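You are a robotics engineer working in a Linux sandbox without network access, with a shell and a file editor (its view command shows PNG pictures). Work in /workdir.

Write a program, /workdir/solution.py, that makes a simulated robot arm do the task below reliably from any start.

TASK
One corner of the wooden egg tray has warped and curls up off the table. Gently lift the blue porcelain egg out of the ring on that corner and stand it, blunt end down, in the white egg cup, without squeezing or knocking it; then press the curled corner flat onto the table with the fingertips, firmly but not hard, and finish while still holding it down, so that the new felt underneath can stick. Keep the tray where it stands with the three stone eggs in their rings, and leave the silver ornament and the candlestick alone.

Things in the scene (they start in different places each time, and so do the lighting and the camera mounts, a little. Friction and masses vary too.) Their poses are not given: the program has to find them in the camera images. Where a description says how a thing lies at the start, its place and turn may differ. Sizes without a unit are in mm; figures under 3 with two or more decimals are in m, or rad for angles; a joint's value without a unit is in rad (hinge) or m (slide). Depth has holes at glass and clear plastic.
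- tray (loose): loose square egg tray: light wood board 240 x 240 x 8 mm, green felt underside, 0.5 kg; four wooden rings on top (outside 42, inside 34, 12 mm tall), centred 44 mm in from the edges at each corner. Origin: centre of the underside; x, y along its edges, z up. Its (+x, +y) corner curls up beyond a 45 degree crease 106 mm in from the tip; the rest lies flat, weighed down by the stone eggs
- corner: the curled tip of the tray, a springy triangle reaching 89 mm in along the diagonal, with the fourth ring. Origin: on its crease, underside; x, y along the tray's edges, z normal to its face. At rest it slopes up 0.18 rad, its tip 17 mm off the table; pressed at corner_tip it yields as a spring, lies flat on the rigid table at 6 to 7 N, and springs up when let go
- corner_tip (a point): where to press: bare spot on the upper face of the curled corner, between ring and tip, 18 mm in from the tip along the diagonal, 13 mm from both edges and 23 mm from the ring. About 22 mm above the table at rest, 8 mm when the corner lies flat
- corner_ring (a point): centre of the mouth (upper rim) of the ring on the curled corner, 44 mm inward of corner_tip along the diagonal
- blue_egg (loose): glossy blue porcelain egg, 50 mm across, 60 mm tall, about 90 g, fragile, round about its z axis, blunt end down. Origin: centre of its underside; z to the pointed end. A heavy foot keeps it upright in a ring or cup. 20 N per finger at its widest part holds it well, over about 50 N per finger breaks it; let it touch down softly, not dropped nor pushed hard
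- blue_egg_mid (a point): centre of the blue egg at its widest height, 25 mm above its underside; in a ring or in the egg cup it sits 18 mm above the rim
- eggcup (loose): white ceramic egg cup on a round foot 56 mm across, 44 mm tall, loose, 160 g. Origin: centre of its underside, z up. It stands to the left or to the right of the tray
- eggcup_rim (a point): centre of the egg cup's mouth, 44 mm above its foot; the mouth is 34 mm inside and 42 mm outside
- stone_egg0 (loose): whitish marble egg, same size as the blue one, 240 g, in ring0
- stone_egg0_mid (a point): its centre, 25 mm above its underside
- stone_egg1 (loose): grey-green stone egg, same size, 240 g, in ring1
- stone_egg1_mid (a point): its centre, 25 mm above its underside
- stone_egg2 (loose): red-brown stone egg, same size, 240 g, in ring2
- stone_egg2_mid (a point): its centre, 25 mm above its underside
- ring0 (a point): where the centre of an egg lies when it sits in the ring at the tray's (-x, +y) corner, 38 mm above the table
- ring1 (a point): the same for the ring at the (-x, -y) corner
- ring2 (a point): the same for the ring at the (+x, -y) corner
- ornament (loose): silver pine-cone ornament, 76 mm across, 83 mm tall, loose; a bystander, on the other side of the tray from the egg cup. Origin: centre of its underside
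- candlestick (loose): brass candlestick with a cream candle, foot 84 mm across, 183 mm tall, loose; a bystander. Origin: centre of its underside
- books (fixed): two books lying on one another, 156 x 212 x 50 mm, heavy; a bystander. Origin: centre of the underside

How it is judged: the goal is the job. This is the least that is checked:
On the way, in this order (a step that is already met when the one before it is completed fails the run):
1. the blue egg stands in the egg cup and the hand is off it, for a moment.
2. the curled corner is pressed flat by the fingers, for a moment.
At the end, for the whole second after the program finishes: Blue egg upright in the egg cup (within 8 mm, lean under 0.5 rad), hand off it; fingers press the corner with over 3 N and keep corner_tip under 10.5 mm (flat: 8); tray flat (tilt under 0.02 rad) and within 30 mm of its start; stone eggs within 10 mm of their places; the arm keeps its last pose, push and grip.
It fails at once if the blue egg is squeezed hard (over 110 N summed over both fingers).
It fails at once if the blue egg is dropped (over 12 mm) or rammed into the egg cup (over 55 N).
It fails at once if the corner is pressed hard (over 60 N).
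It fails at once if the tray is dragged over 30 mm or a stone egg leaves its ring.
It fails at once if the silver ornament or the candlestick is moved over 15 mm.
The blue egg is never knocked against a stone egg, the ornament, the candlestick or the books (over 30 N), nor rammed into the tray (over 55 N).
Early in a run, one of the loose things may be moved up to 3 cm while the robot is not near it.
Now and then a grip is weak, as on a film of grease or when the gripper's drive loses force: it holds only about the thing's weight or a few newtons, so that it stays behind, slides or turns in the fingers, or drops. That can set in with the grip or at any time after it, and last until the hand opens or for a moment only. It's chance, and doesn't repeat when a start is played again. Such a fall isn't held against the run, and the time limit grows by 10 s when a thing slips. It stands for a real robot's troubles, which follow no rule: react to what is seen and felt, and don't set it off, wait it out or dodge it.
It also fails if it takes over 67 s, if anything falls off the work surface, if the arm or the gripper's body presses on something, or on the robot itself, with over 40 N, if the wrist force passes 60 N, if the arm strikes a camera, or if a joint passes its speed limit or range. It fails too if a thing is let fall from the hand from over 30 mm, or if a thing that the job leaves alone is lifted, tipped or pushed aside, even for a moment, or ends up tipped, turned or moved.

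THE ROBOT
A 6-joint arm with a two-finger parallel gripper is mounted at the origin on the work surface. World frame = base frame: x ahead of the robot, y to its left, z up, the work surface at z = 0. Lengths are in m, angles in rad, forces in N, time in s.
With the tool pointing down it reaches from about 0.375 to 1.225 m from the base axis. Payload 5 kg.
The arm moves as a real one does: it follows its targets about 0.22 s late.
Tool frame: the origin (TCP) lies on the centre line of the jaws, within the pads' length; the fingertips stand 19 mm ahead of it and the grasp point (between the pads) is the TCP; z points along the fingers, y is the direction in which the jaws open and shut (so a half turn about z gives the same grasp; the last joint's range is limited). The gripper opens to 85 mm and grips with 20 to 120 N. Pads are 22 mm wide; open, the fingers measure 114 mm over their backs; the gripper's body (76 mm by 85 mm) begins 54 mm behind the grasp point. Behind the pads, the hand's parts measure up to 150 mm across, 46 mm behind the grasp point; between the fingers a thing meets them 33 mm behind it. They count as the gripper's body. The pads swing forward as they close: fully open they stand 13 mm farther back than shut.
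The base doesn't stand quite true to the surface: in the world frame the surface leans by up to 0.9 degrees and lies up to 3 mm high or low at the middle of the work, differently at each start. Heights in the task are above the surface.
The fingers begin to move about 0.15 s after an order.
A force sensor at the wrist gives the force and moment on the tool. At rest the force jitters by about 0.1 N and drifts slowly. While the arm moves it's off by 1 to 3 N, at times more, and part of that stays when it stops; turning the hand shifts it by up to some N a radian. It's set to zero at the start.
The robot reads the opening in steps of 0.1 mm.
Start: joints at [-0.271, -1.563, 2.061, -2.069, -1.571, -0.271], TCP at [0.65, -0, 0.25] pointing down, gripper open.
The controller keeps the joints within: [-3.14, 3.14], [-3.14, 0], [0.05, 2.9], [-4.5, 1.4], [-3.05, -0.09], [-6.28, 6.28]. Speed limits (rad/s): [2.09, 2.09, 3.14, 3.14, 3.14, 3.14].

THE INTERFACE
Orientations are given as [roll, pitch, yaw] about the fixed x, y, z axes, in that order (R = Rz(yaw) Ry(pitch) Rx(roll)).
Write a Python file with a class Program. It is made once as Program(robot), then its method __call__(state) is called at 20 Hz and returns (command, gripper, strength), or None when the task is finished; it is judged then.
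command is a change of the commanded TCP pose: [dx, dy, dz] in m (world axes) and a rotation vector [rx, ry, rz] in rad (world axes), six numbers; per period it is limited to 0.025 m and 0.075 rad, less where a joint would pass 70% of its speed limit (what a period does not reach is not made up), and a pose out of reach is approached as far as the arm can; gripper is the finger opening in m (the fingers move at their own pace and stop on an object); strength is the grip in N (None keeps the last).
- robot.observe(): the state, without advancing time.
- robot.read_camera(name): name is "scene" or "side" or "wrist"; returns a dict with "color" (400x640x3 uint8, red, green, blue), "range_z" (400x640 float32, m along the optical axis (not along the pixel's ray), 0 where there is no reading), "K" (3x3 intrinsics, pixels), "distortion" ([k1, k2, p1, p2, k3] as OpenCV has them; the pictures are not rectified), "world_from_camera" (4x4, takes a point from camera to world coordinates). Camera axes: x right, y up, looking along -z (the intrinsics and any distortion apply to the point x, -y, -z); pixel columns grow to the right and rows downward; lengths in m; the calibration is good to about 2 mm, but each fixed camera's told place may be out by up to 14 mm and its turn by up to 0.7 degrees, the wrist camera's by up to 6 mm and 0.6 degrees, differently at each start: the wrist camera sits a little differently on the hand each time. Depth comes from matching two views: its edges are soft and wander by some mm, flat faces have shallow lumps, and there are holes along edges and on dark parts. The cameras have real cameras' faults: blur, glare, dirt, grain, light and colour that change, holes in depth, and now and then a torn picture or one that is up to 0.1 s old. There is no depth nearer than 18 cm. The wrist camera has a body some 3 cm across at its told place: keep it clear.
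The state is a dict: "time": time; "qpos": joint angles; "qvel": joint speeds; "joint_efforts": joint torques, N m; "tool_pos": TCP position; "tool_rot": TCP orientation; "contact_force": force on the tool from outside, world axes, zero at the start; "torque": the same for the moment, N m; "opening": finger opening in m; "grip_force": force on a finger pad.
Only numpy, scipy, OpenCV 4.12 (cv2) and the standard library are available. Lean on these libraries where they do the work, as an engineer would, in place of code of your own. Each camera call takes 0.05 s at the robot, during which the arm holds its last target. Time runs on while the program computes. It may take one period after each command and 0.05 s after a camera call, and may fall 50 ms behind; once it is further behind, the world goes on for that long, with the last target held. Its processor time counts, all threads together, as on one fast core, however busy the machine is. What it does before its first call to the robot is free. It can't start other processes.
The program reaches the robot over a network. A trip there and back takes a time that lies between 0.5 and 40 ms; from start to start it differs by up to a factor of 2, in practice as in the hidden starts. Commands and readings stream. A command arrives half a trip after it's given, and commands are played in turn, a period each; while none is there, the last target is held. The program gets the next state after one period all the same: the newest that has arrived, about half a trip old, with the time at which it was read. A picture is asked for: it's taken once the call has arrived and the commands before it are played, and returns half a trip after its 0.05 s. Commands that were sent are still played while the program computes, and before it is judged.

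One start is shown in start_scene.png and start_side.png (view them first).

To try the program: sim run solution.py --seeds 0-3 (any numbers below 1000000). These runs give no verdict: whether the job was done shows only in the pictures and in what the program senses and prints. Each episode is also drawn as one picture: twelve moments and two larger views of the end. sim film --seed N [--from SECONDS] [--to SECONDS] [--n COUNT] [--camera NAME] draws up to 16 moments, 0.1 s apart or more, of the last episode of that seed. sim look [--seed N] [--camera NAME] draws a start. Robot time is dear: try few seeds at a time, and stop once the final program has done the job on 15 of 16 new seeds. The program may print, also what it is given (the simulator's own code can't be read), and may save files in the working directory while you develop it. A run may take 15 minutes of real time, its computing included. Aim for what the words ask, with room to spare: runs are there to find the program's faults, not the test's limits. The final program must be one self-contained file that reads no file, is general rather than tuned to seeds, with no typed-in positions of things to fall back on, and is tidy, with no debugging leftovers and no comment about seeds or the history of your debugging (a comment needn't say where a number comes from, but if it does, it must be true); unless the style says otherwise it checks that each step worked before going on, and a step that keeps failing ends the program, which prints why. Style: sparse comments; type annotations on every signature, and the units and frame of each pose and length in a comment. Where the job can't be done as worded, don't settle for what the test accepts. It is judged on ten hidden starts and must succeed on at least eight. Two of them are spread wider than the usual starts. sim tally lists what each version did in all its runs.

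```bash
cd /workdir; ls -la; sim --help; nproc; python3 -V
```

View /workdir/start_scene.png

View /workdir/start_side.png

```text
total 928
drwxr-xr-x  3 agent agent   4096 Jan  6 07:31 .
drwxr-xr-x 23 root  root    4096 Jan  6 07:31 ..
drwxr-xr-x  2 agent agent   4096 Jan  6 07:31 pics
-rw-r--r--  1 agent agent 612982 Jan  1  1970 start_scene.png
-rw-r--r--  1 agent agent 319950 Jan  1  1970 start_side.png
usage: sim [-h] {run,look,film,tally} ...

positional arguments:
  {run,look,film,tally}

options:
  -h, --help            show this help message and exit
4
Python 3.13.15
```

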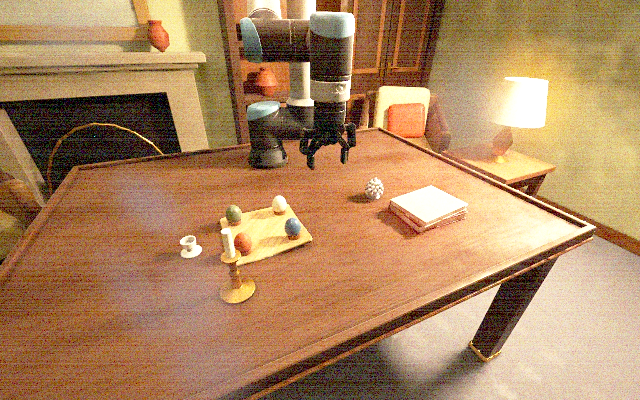

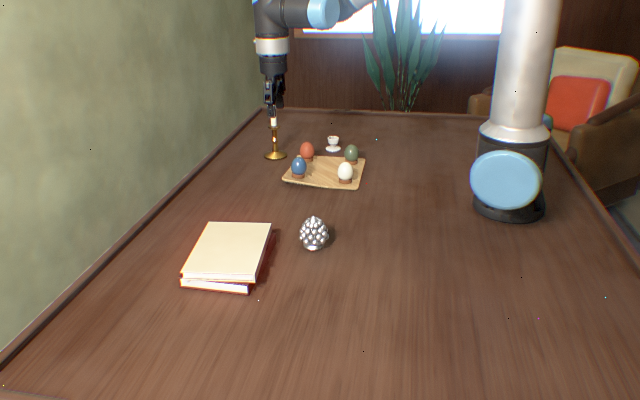

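```bash
cd /workdir; for c in run look film tally; do sim $c --help; done; ls pics; sim tally; python3 -c "import matplotlib; print(matplotlib.__version__)"; pip list 2>/dev/null
```

```bash
cd /workdir; for s in 0 1 2 3 4 5; do sim look --seed $s; done; sim look --seed 0 --camera wrist; ls pics
```

```text
usage: sim run [-h] [--seeds SEEDS] [--film] program

positional arguments:
  program

options:
  -h, --help     show this help message and exit
  --seeds SEEDS
  --film
usage: sim look [-h] [--seed SEED] [--camera CAMERA]

options:
  -h, --help       show this help message and exit
  --seed SEED
  --camera CAMERA
usage: sim film [-h] [--seed SEED] [--from START] [--to STOP] [--n N]
                [--camera CAMERA]

options:
  -h, --help       show this help message and exit
  --seed SEED
  --from START
  --to STOP
  --n N
  --camera CAMERA
usage: sim tally [-h] [program]

positional arguments:
  program

options:
  -h, --help  show this help message and exit
no runs yet
Traceback (most recent call last):
  File "<string>", line 1, in <module>
    import matplotlib; print(matplotlib.__version__)
    ^^^^^^^^^^^^^^^^^
ModuleNotFoundError: No module named 'matplotlib'
```

```text
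picture: /workdir/pics/look_1.png
picture: /workdir/pics/look_2.png
picture: /workdir/pics/look_3.png
picture: /workdir/pics/look_4.png
picture: /workdir/pics/look_5.png
picture: /workdir/pics/look_6.png
picture: /workdir/pics/look_7.png
look_1.png
look_2.png
look_3.png
look_4.png
look_5.png
look_6.png
look_7.png
```

```bash
cd /workdir; python3 -c "
import cv2,numpy as np
im=[cv2.imread(f'pics/look_{i}.png') for i in range(1,8)]
print([i.shape for i in im])
cv2.imwrite('m.png',np.vstack([np.hstack(im[i:i+2]) for i in (0,2,4)]))
"
```

View /workdir/m.png

View /workdir/pics/look_7.png

```text
[(400, 640, 3), (400, 640, 3), (400, 640, 3), (400, 640, 3), (400, 640, 3), (400, 640, 3), (400, 640, 3)]
```

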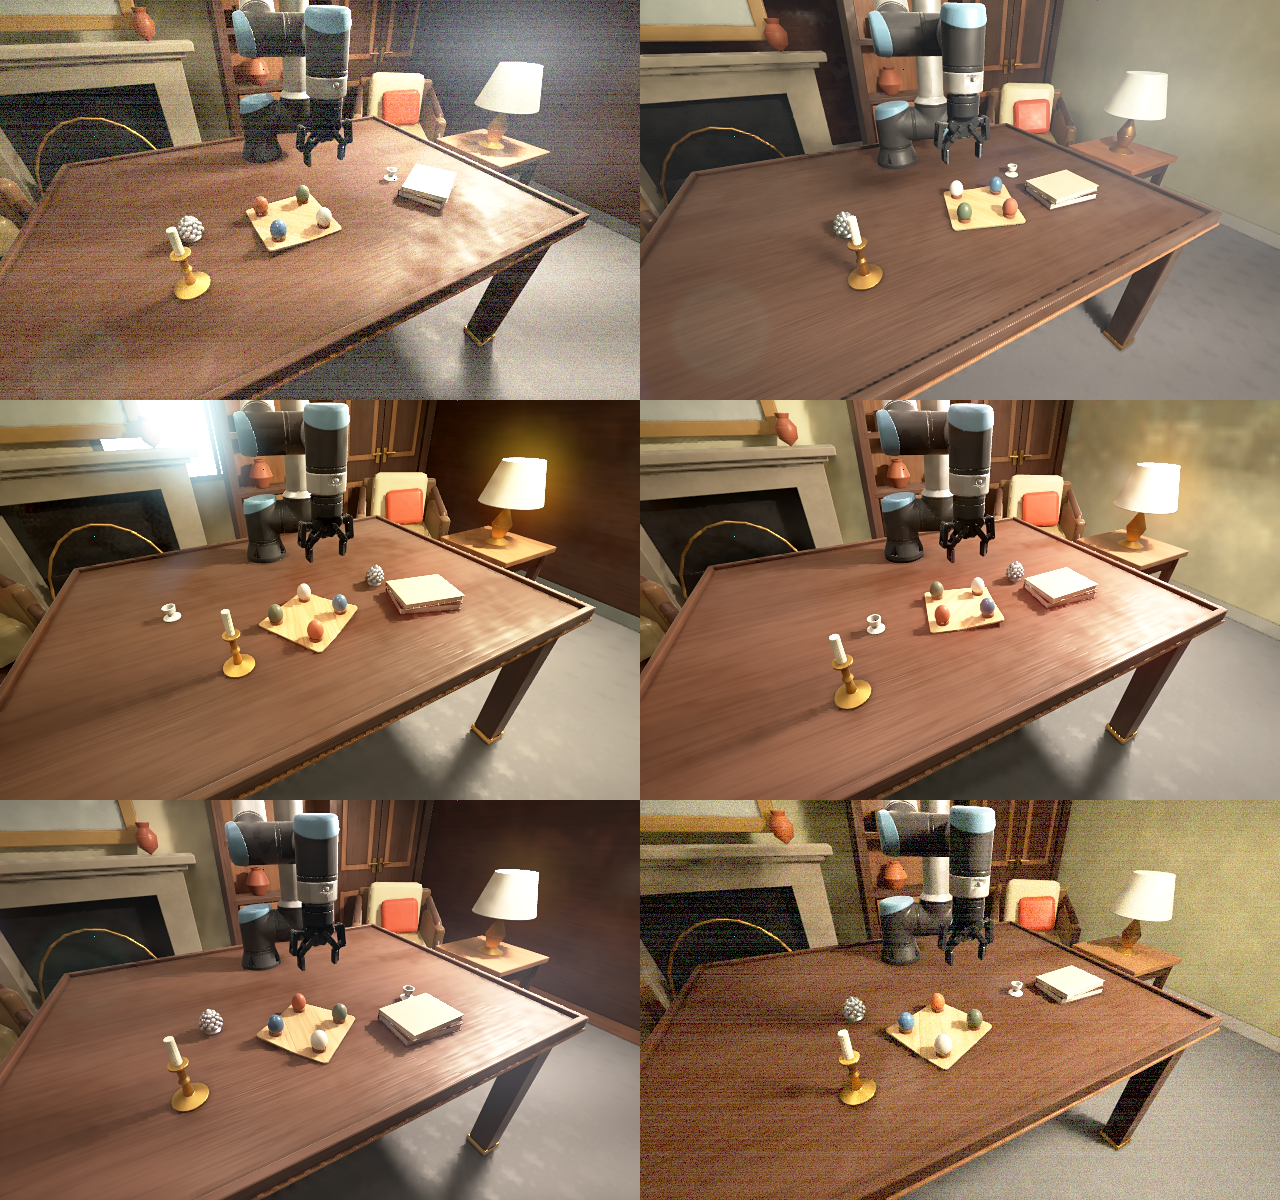

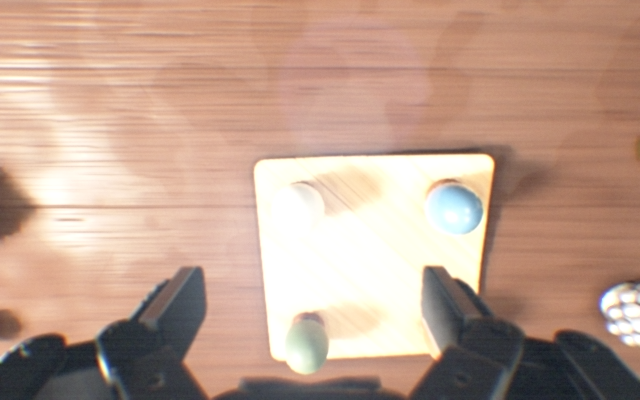

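```bash
cd /workdir; mkdir -p data; cat > probe.py <<'E'
import numpy as np, pickle, time, os
from scipy.spatial.transform import Rotation as Ro
class Program:
    def __init__(s, robot):
        s.r=robot; s.g=s.run(); s.log=[]; s.shots=[]
    def __call__(s,st):
        s.st=st; s.log.append(st)
        return next(s.g,None)
    def shot(s,n):
        c=s.r.read_camera(n); s.shots.append((n,c,s.r.observe()))
    def move(s,p,yaw,T):
        p=np.array(p,float); p0=s.p.copy(); y0=s.yaw; n=int(T*20)
        for i in range(1,n+1):
            u=i/n; u=u*u*(3-2*u); q=p0+(p-p0)*u; y=y0+(yaw-y0)*u
            d=np.r_[q-s.p,0,0,y-s.yaw]; s.p=q; s.yaw=y
            yield d,0.085,None
        for i in range(12): yield np.zeros(6),0.085,None
    def run(s):
        s.p=np.array(s.st['tool_pos']); s.yaw=0
        print(s.st)
        for n in ('scene','side','wrist'): s.shot(n)
        print(s.shots[-1][1]['world_from_camera'],[(c['K'],c['distortion']) for n,c,_ in s.shots])
        yield from s.move([.62,0,.38],0,1); s.shot('wrist')
        yield from s.move([.58,.28,.3],0,1.2); s.shot('wrist')
        yield from s.move([.58,-.28,.3],0,2); s.shot('wrist')
        yield from s.move([.6,0,.22],0,1.5); s.shot('wrist')
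        yield from s.move([.6,0,.22],1.57,1.8); s.shot('wrist')
        k=len(os.listdir('data'))
        pickle.dump((s.shots,s.log),open(f'data/p{time.time():.3f}_{os.getpid()}.pkl','wb'))
E
time sim run probe.py --seeds 0-3; ls data
```

```text
seed 0: ran (12.22 s)
  peaks (forces smoothed over 0.04 s; joint_speed as a share of its limit): {'wrist_N': 1.3, 'joint_speed': 0.41}
  printed:
    {'time': 0.0, 'qpos': array([-0.2710166 , -1.56330897,  2.06123166, -2.06879368, -1.57079998,
           -0.2710434 ]), 'qvel': array([ 9.30884617e-04, -6.51155473e-04, -1.89383873e-03, -1.05819899e-03,
           -1.96927650e-03,  4.75915410e-05]), 'joint_efforts': array([-4.11688122e-01, -4.19292954e+01, -4.15319049e+01, -4.13715268e+00,
           -2.10780250e-02,  7.15719587e-03]), 'tool_pos': array([ 6.49999035e-01, -1.34188230e-05,  2.50331328e-01]), 'tool_rot': array([ 3.14156914e+00, -7.09675062e-05,  2.68015618e-05]), 'contact_force': array([0., 0., 0.]), 'torque': array([-7.63415985e-05, -1.07415068e-03,  6.49764917e-04]), 'grip_force': 0.0, 'opening': 0.085384}
    [[-1.02059674e-04  9.63267652e-01  2.68543145e-01  7.18126017e-01]
     [-9.99999320e-01 -4.10177217e-04  1.09126166e-03 -4.37482990e-03]
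     [ 1.16132734e-03 -2.68542851e-01  9.63267039e-01  3.74436593e-01]
     [ 0.00000000e+00  0.00000000e+00  0.00000000e+00  1.00000000e+00]] [(array([[273.2962963,   0.       , 319.5      ],
           [  0.       , 273.2962963, 199.5      ],
           [  0.       ,   0.       ,   1.       ]]), array([-0.0058,  0.0002,  0.    ,  0.    ,  0.    ])), (array([[489.59,   0.  , 316.41],
           [  0.  , 489.59, 177.19],
           [  0.  ,   0.  ,   1.  ]]), array([0., 0., 0., 0., 0.])), (array([[360.33333333,   0.        , 320.33333333],
           [  0.        , 360.16666667, 199.83333333],
           [  0.        ,   0.        ,   1.        ]]), array([-0.028 ,  0.0185,  0.    ,  0.    ,  0.    ]))]
seed 1: ran (12.22 s)
  peaks (forces smoothed over 0.04 s; joint_speed as a share of its limit): {'wrist_N': 1.3, 'joint_speed': 0.41}
  printed:
    {'time': 0.0, 'qpos': array([-0.27099647, -1.56329061,  2.06120345, -2.0688137 , -1.57079432,
           -0.27099   ]), 'qvel': array([-0.00027251,  0.00059665, -0.00159065, -0.0004769 ,  0.00269224,
            0.0016187 ]), 'joint_efforts': array([-2.07936305e-01, -4.12575757e+01, -4.17278408e+01, -4.15336379e+00,
            2.33251474e-02,  1.65476692e-02]), 'tool_pos': array([ 6.50020674e-01, -4.74970610e-06,  2.50339769e-01]), 'tool_rot': array([ 3.14156660e+00, -1.01262504e-04, -6.46673487e-06]), 'contact_force': array([0., 0., 0.]), 'torque': array([0.01245002, 0.00829953, 0.0046913 ]), 'grip_force': 0.0, 'opening': 0.085384}
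    [[-1.01885420e-04  9.63267577e-01  2.68543413e-01  7.18125751e-01]
     [-9.99999321e-01 -4.09925425e-04  1.09100617e-03 -4.37765270e-03]
     [ 1.16101364e-03 -2.68543119e-01  9.63266965e-01  3.74440722e-01]
     [ 0.00000000e+00  0.00000000e+00  0.00000000e+00  1.00000000e+00]] [(array([[273.2962963,   0.       , 319.5      ],
           [  0.       , 273.2962963, 199.5      ],
           [  0.       ,   0.       ,   1.       ]]), array([-0.0058,  0.0002,  0.    ,  0.    ,  0.    ])), (array([[489.59,   0.  , 316.41],
           [  0.  , 489.59, 177.19],
           [  0.  ,   0.  ,   1.  ]]), array([0., 0., 0., 0., 0.])), (array([[360.33333333,   0.        , 320.33333333],
           [  0.        , 360.16666667, 199.83333333],
           [  0.        ,   0.        ,   1.        ]]), array([-0.028 ,  0.0185,  0.    ,  0.    ,  0.    ]))]
seed 2: ran (12.22 s)
  peaks (forces smoothed over 0.04 s; joint_speed as a share of its limit): {'wrist_N': 1.3, 'joint_speed': 0.41}
  printed:
    {'time': 0.0, 'qpos': array([-0.27096928, -1.56328985,  2.06121661, -2.06879562, -1.57081636,
           -0.27097369]), 'qvel': array([-0.00056045, -0.00085912,  0.00125479,  0.00075654,  0.00111755,
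           -0.00164978]), 'joint_efforts': array([-4.48932694e-01, -4.21342288e+01, -4.14816230e+01, -4.13261943e+00,
           -2.49654668e-02, -1.26821857e-02]), 'tool_pos': array([6.50007511e-01, 1.03787355e-05, 2.50328936e-01]), 'tool_rot': array([ 3.14155393e+00, -6.45170111e-05,  4.40610495e-06]), 'contact_force': array([0., 0., 0.]), 'torque': array([-0.00019112,  0.00180872,  0.00136394]), 'grip_force': 0.0, 'opening': 0.085384}
    [[-1.01984506e-04  9.63267598e-01  2.68543338e-01  7.18121926e-01]
     [-9.99999321e-01 -4.10026824e-04  1.09100125e-03 -4.38021874e-03]
     [ 1.16103612e-03 -2.68543045e-01  9.63266985e-01  3.74445369e-01]
     [ 0.00000000e+00  0.00000000e+00  0.00000000e+00  1.00000000e+00]] [(array([[273.2962963,   0.       , 319.5      ],
           [  0.       , 273.2962963, 199.5      ],
           [  0.       ,   0.       ,   1.       ]]), array([-0.0058,  0.0002,  0.    ,  0.    ,  0.    ])), (array([[489.59,   0.  , 316.41],
           [  0.  , 489.59, 177.19],
           [  0.  ,   0.  ,   1.  ]]), array([0., 0., 0., 0., 0.])), (array([[360.33333333,   0.        , 320.33333333],
           [  0.        , 360.16666667, 199.83333333],
           [  0.        ,   0.        ,   1.        ]]), array([-0.028 ,  0.0185,  0.    ,  0.    ,  0.    ]))]
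seed 3: ran (12.22 s)
  peaks (forces smoothed over 0.04 s; joint_speed as a share of its limit): {'wrist_N': 1.31, 'joint_speed': 0.41}
  printed:
    {'time': 0.0, 'qpos': array([-0.27098879, -1.56329358,  2.06119634, -2.06879777, -1.57076726,
           -0.27100058]), 'qvel': array([-0.0009582 ,  0.00101742,  0.00023285,  0.00088148, -0.00020729,
           -0.00104905]), 'joint_efforts': array([ 9.40131763e-02, -4.31601385e+01, -4.11816610e+01, -4.08501796e+00,
           -1.13384197e-02, -2.51646429e-03]), 'tool_pos': array([6.50022000e-01, 7.48033157e-06, 2.50344135e-01]), 'tool_rot': array([-3.14159106e+00, -1.02858856e-04,  1.17879927e-05]), 'contact_force': array([0., 0., 0.]), 'torque': array([-0.00980121,  0.00153514,  0.00747171]), 'grip_force': 0.0, 'opening': 0.085384}
    [[-1.01959894e-04  9.63267577e-01  2.68543412e-01  7.18123716e-01]
     [-9.99999321e-01 -4.09995635e-04  1.09098069e-03 -4.37619528e-03]
     [ 1.16100795e-03 -2.68543119e-01  9.63266965e-01  3.74439117e-01]
     [ 0.00000000e+00  0.00000000e+00  0.00000000e+00  1.00000000e+00]] [(array([[273.2962963,   0.       , 319.5      ],
           [  0.       , 273.2962963, 199.5      ],
           [  0.       ,   0.       ,   1.       ]]), array([-0.0058,  0.0002,  0.    ,  0.    ,  0.    ])), (array([[489.59,   0.  , 316.41],
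           [  0.  , 489.59, 177.19],
           [  0.  ,   0.  ,   1.  ]]), array([0., 0., 0., 0., 0.])), (array([[360.33333333,   0.        , 320.33333333],
           [  0.        , 360.16666667, 199.83333333],
           [  0.        ,   0.        ,   1.        ]]), array([-0.028 ,  0.0185,  0.    ,  0.    ,  0.    ]))]
seed 0 drawn, picture: /workdir/pics/film_4_0.png
seed 1 drawn, picture: /workdir/pics/film_4_1.png
seed 2 drawn, picture: /workdir/pics/film_4_2.png
seed 3 drawn, picture: /workdir/pics/film_4_3.png
4 run
p1799220786.305_1318.pkl
p1799220787.409_1315.pkl
p1799220787.509_1311.pkl
p1799220787.875_1316.pkl

real	0m31.014s
user	0m0.041s
sys	0m0.015s
```

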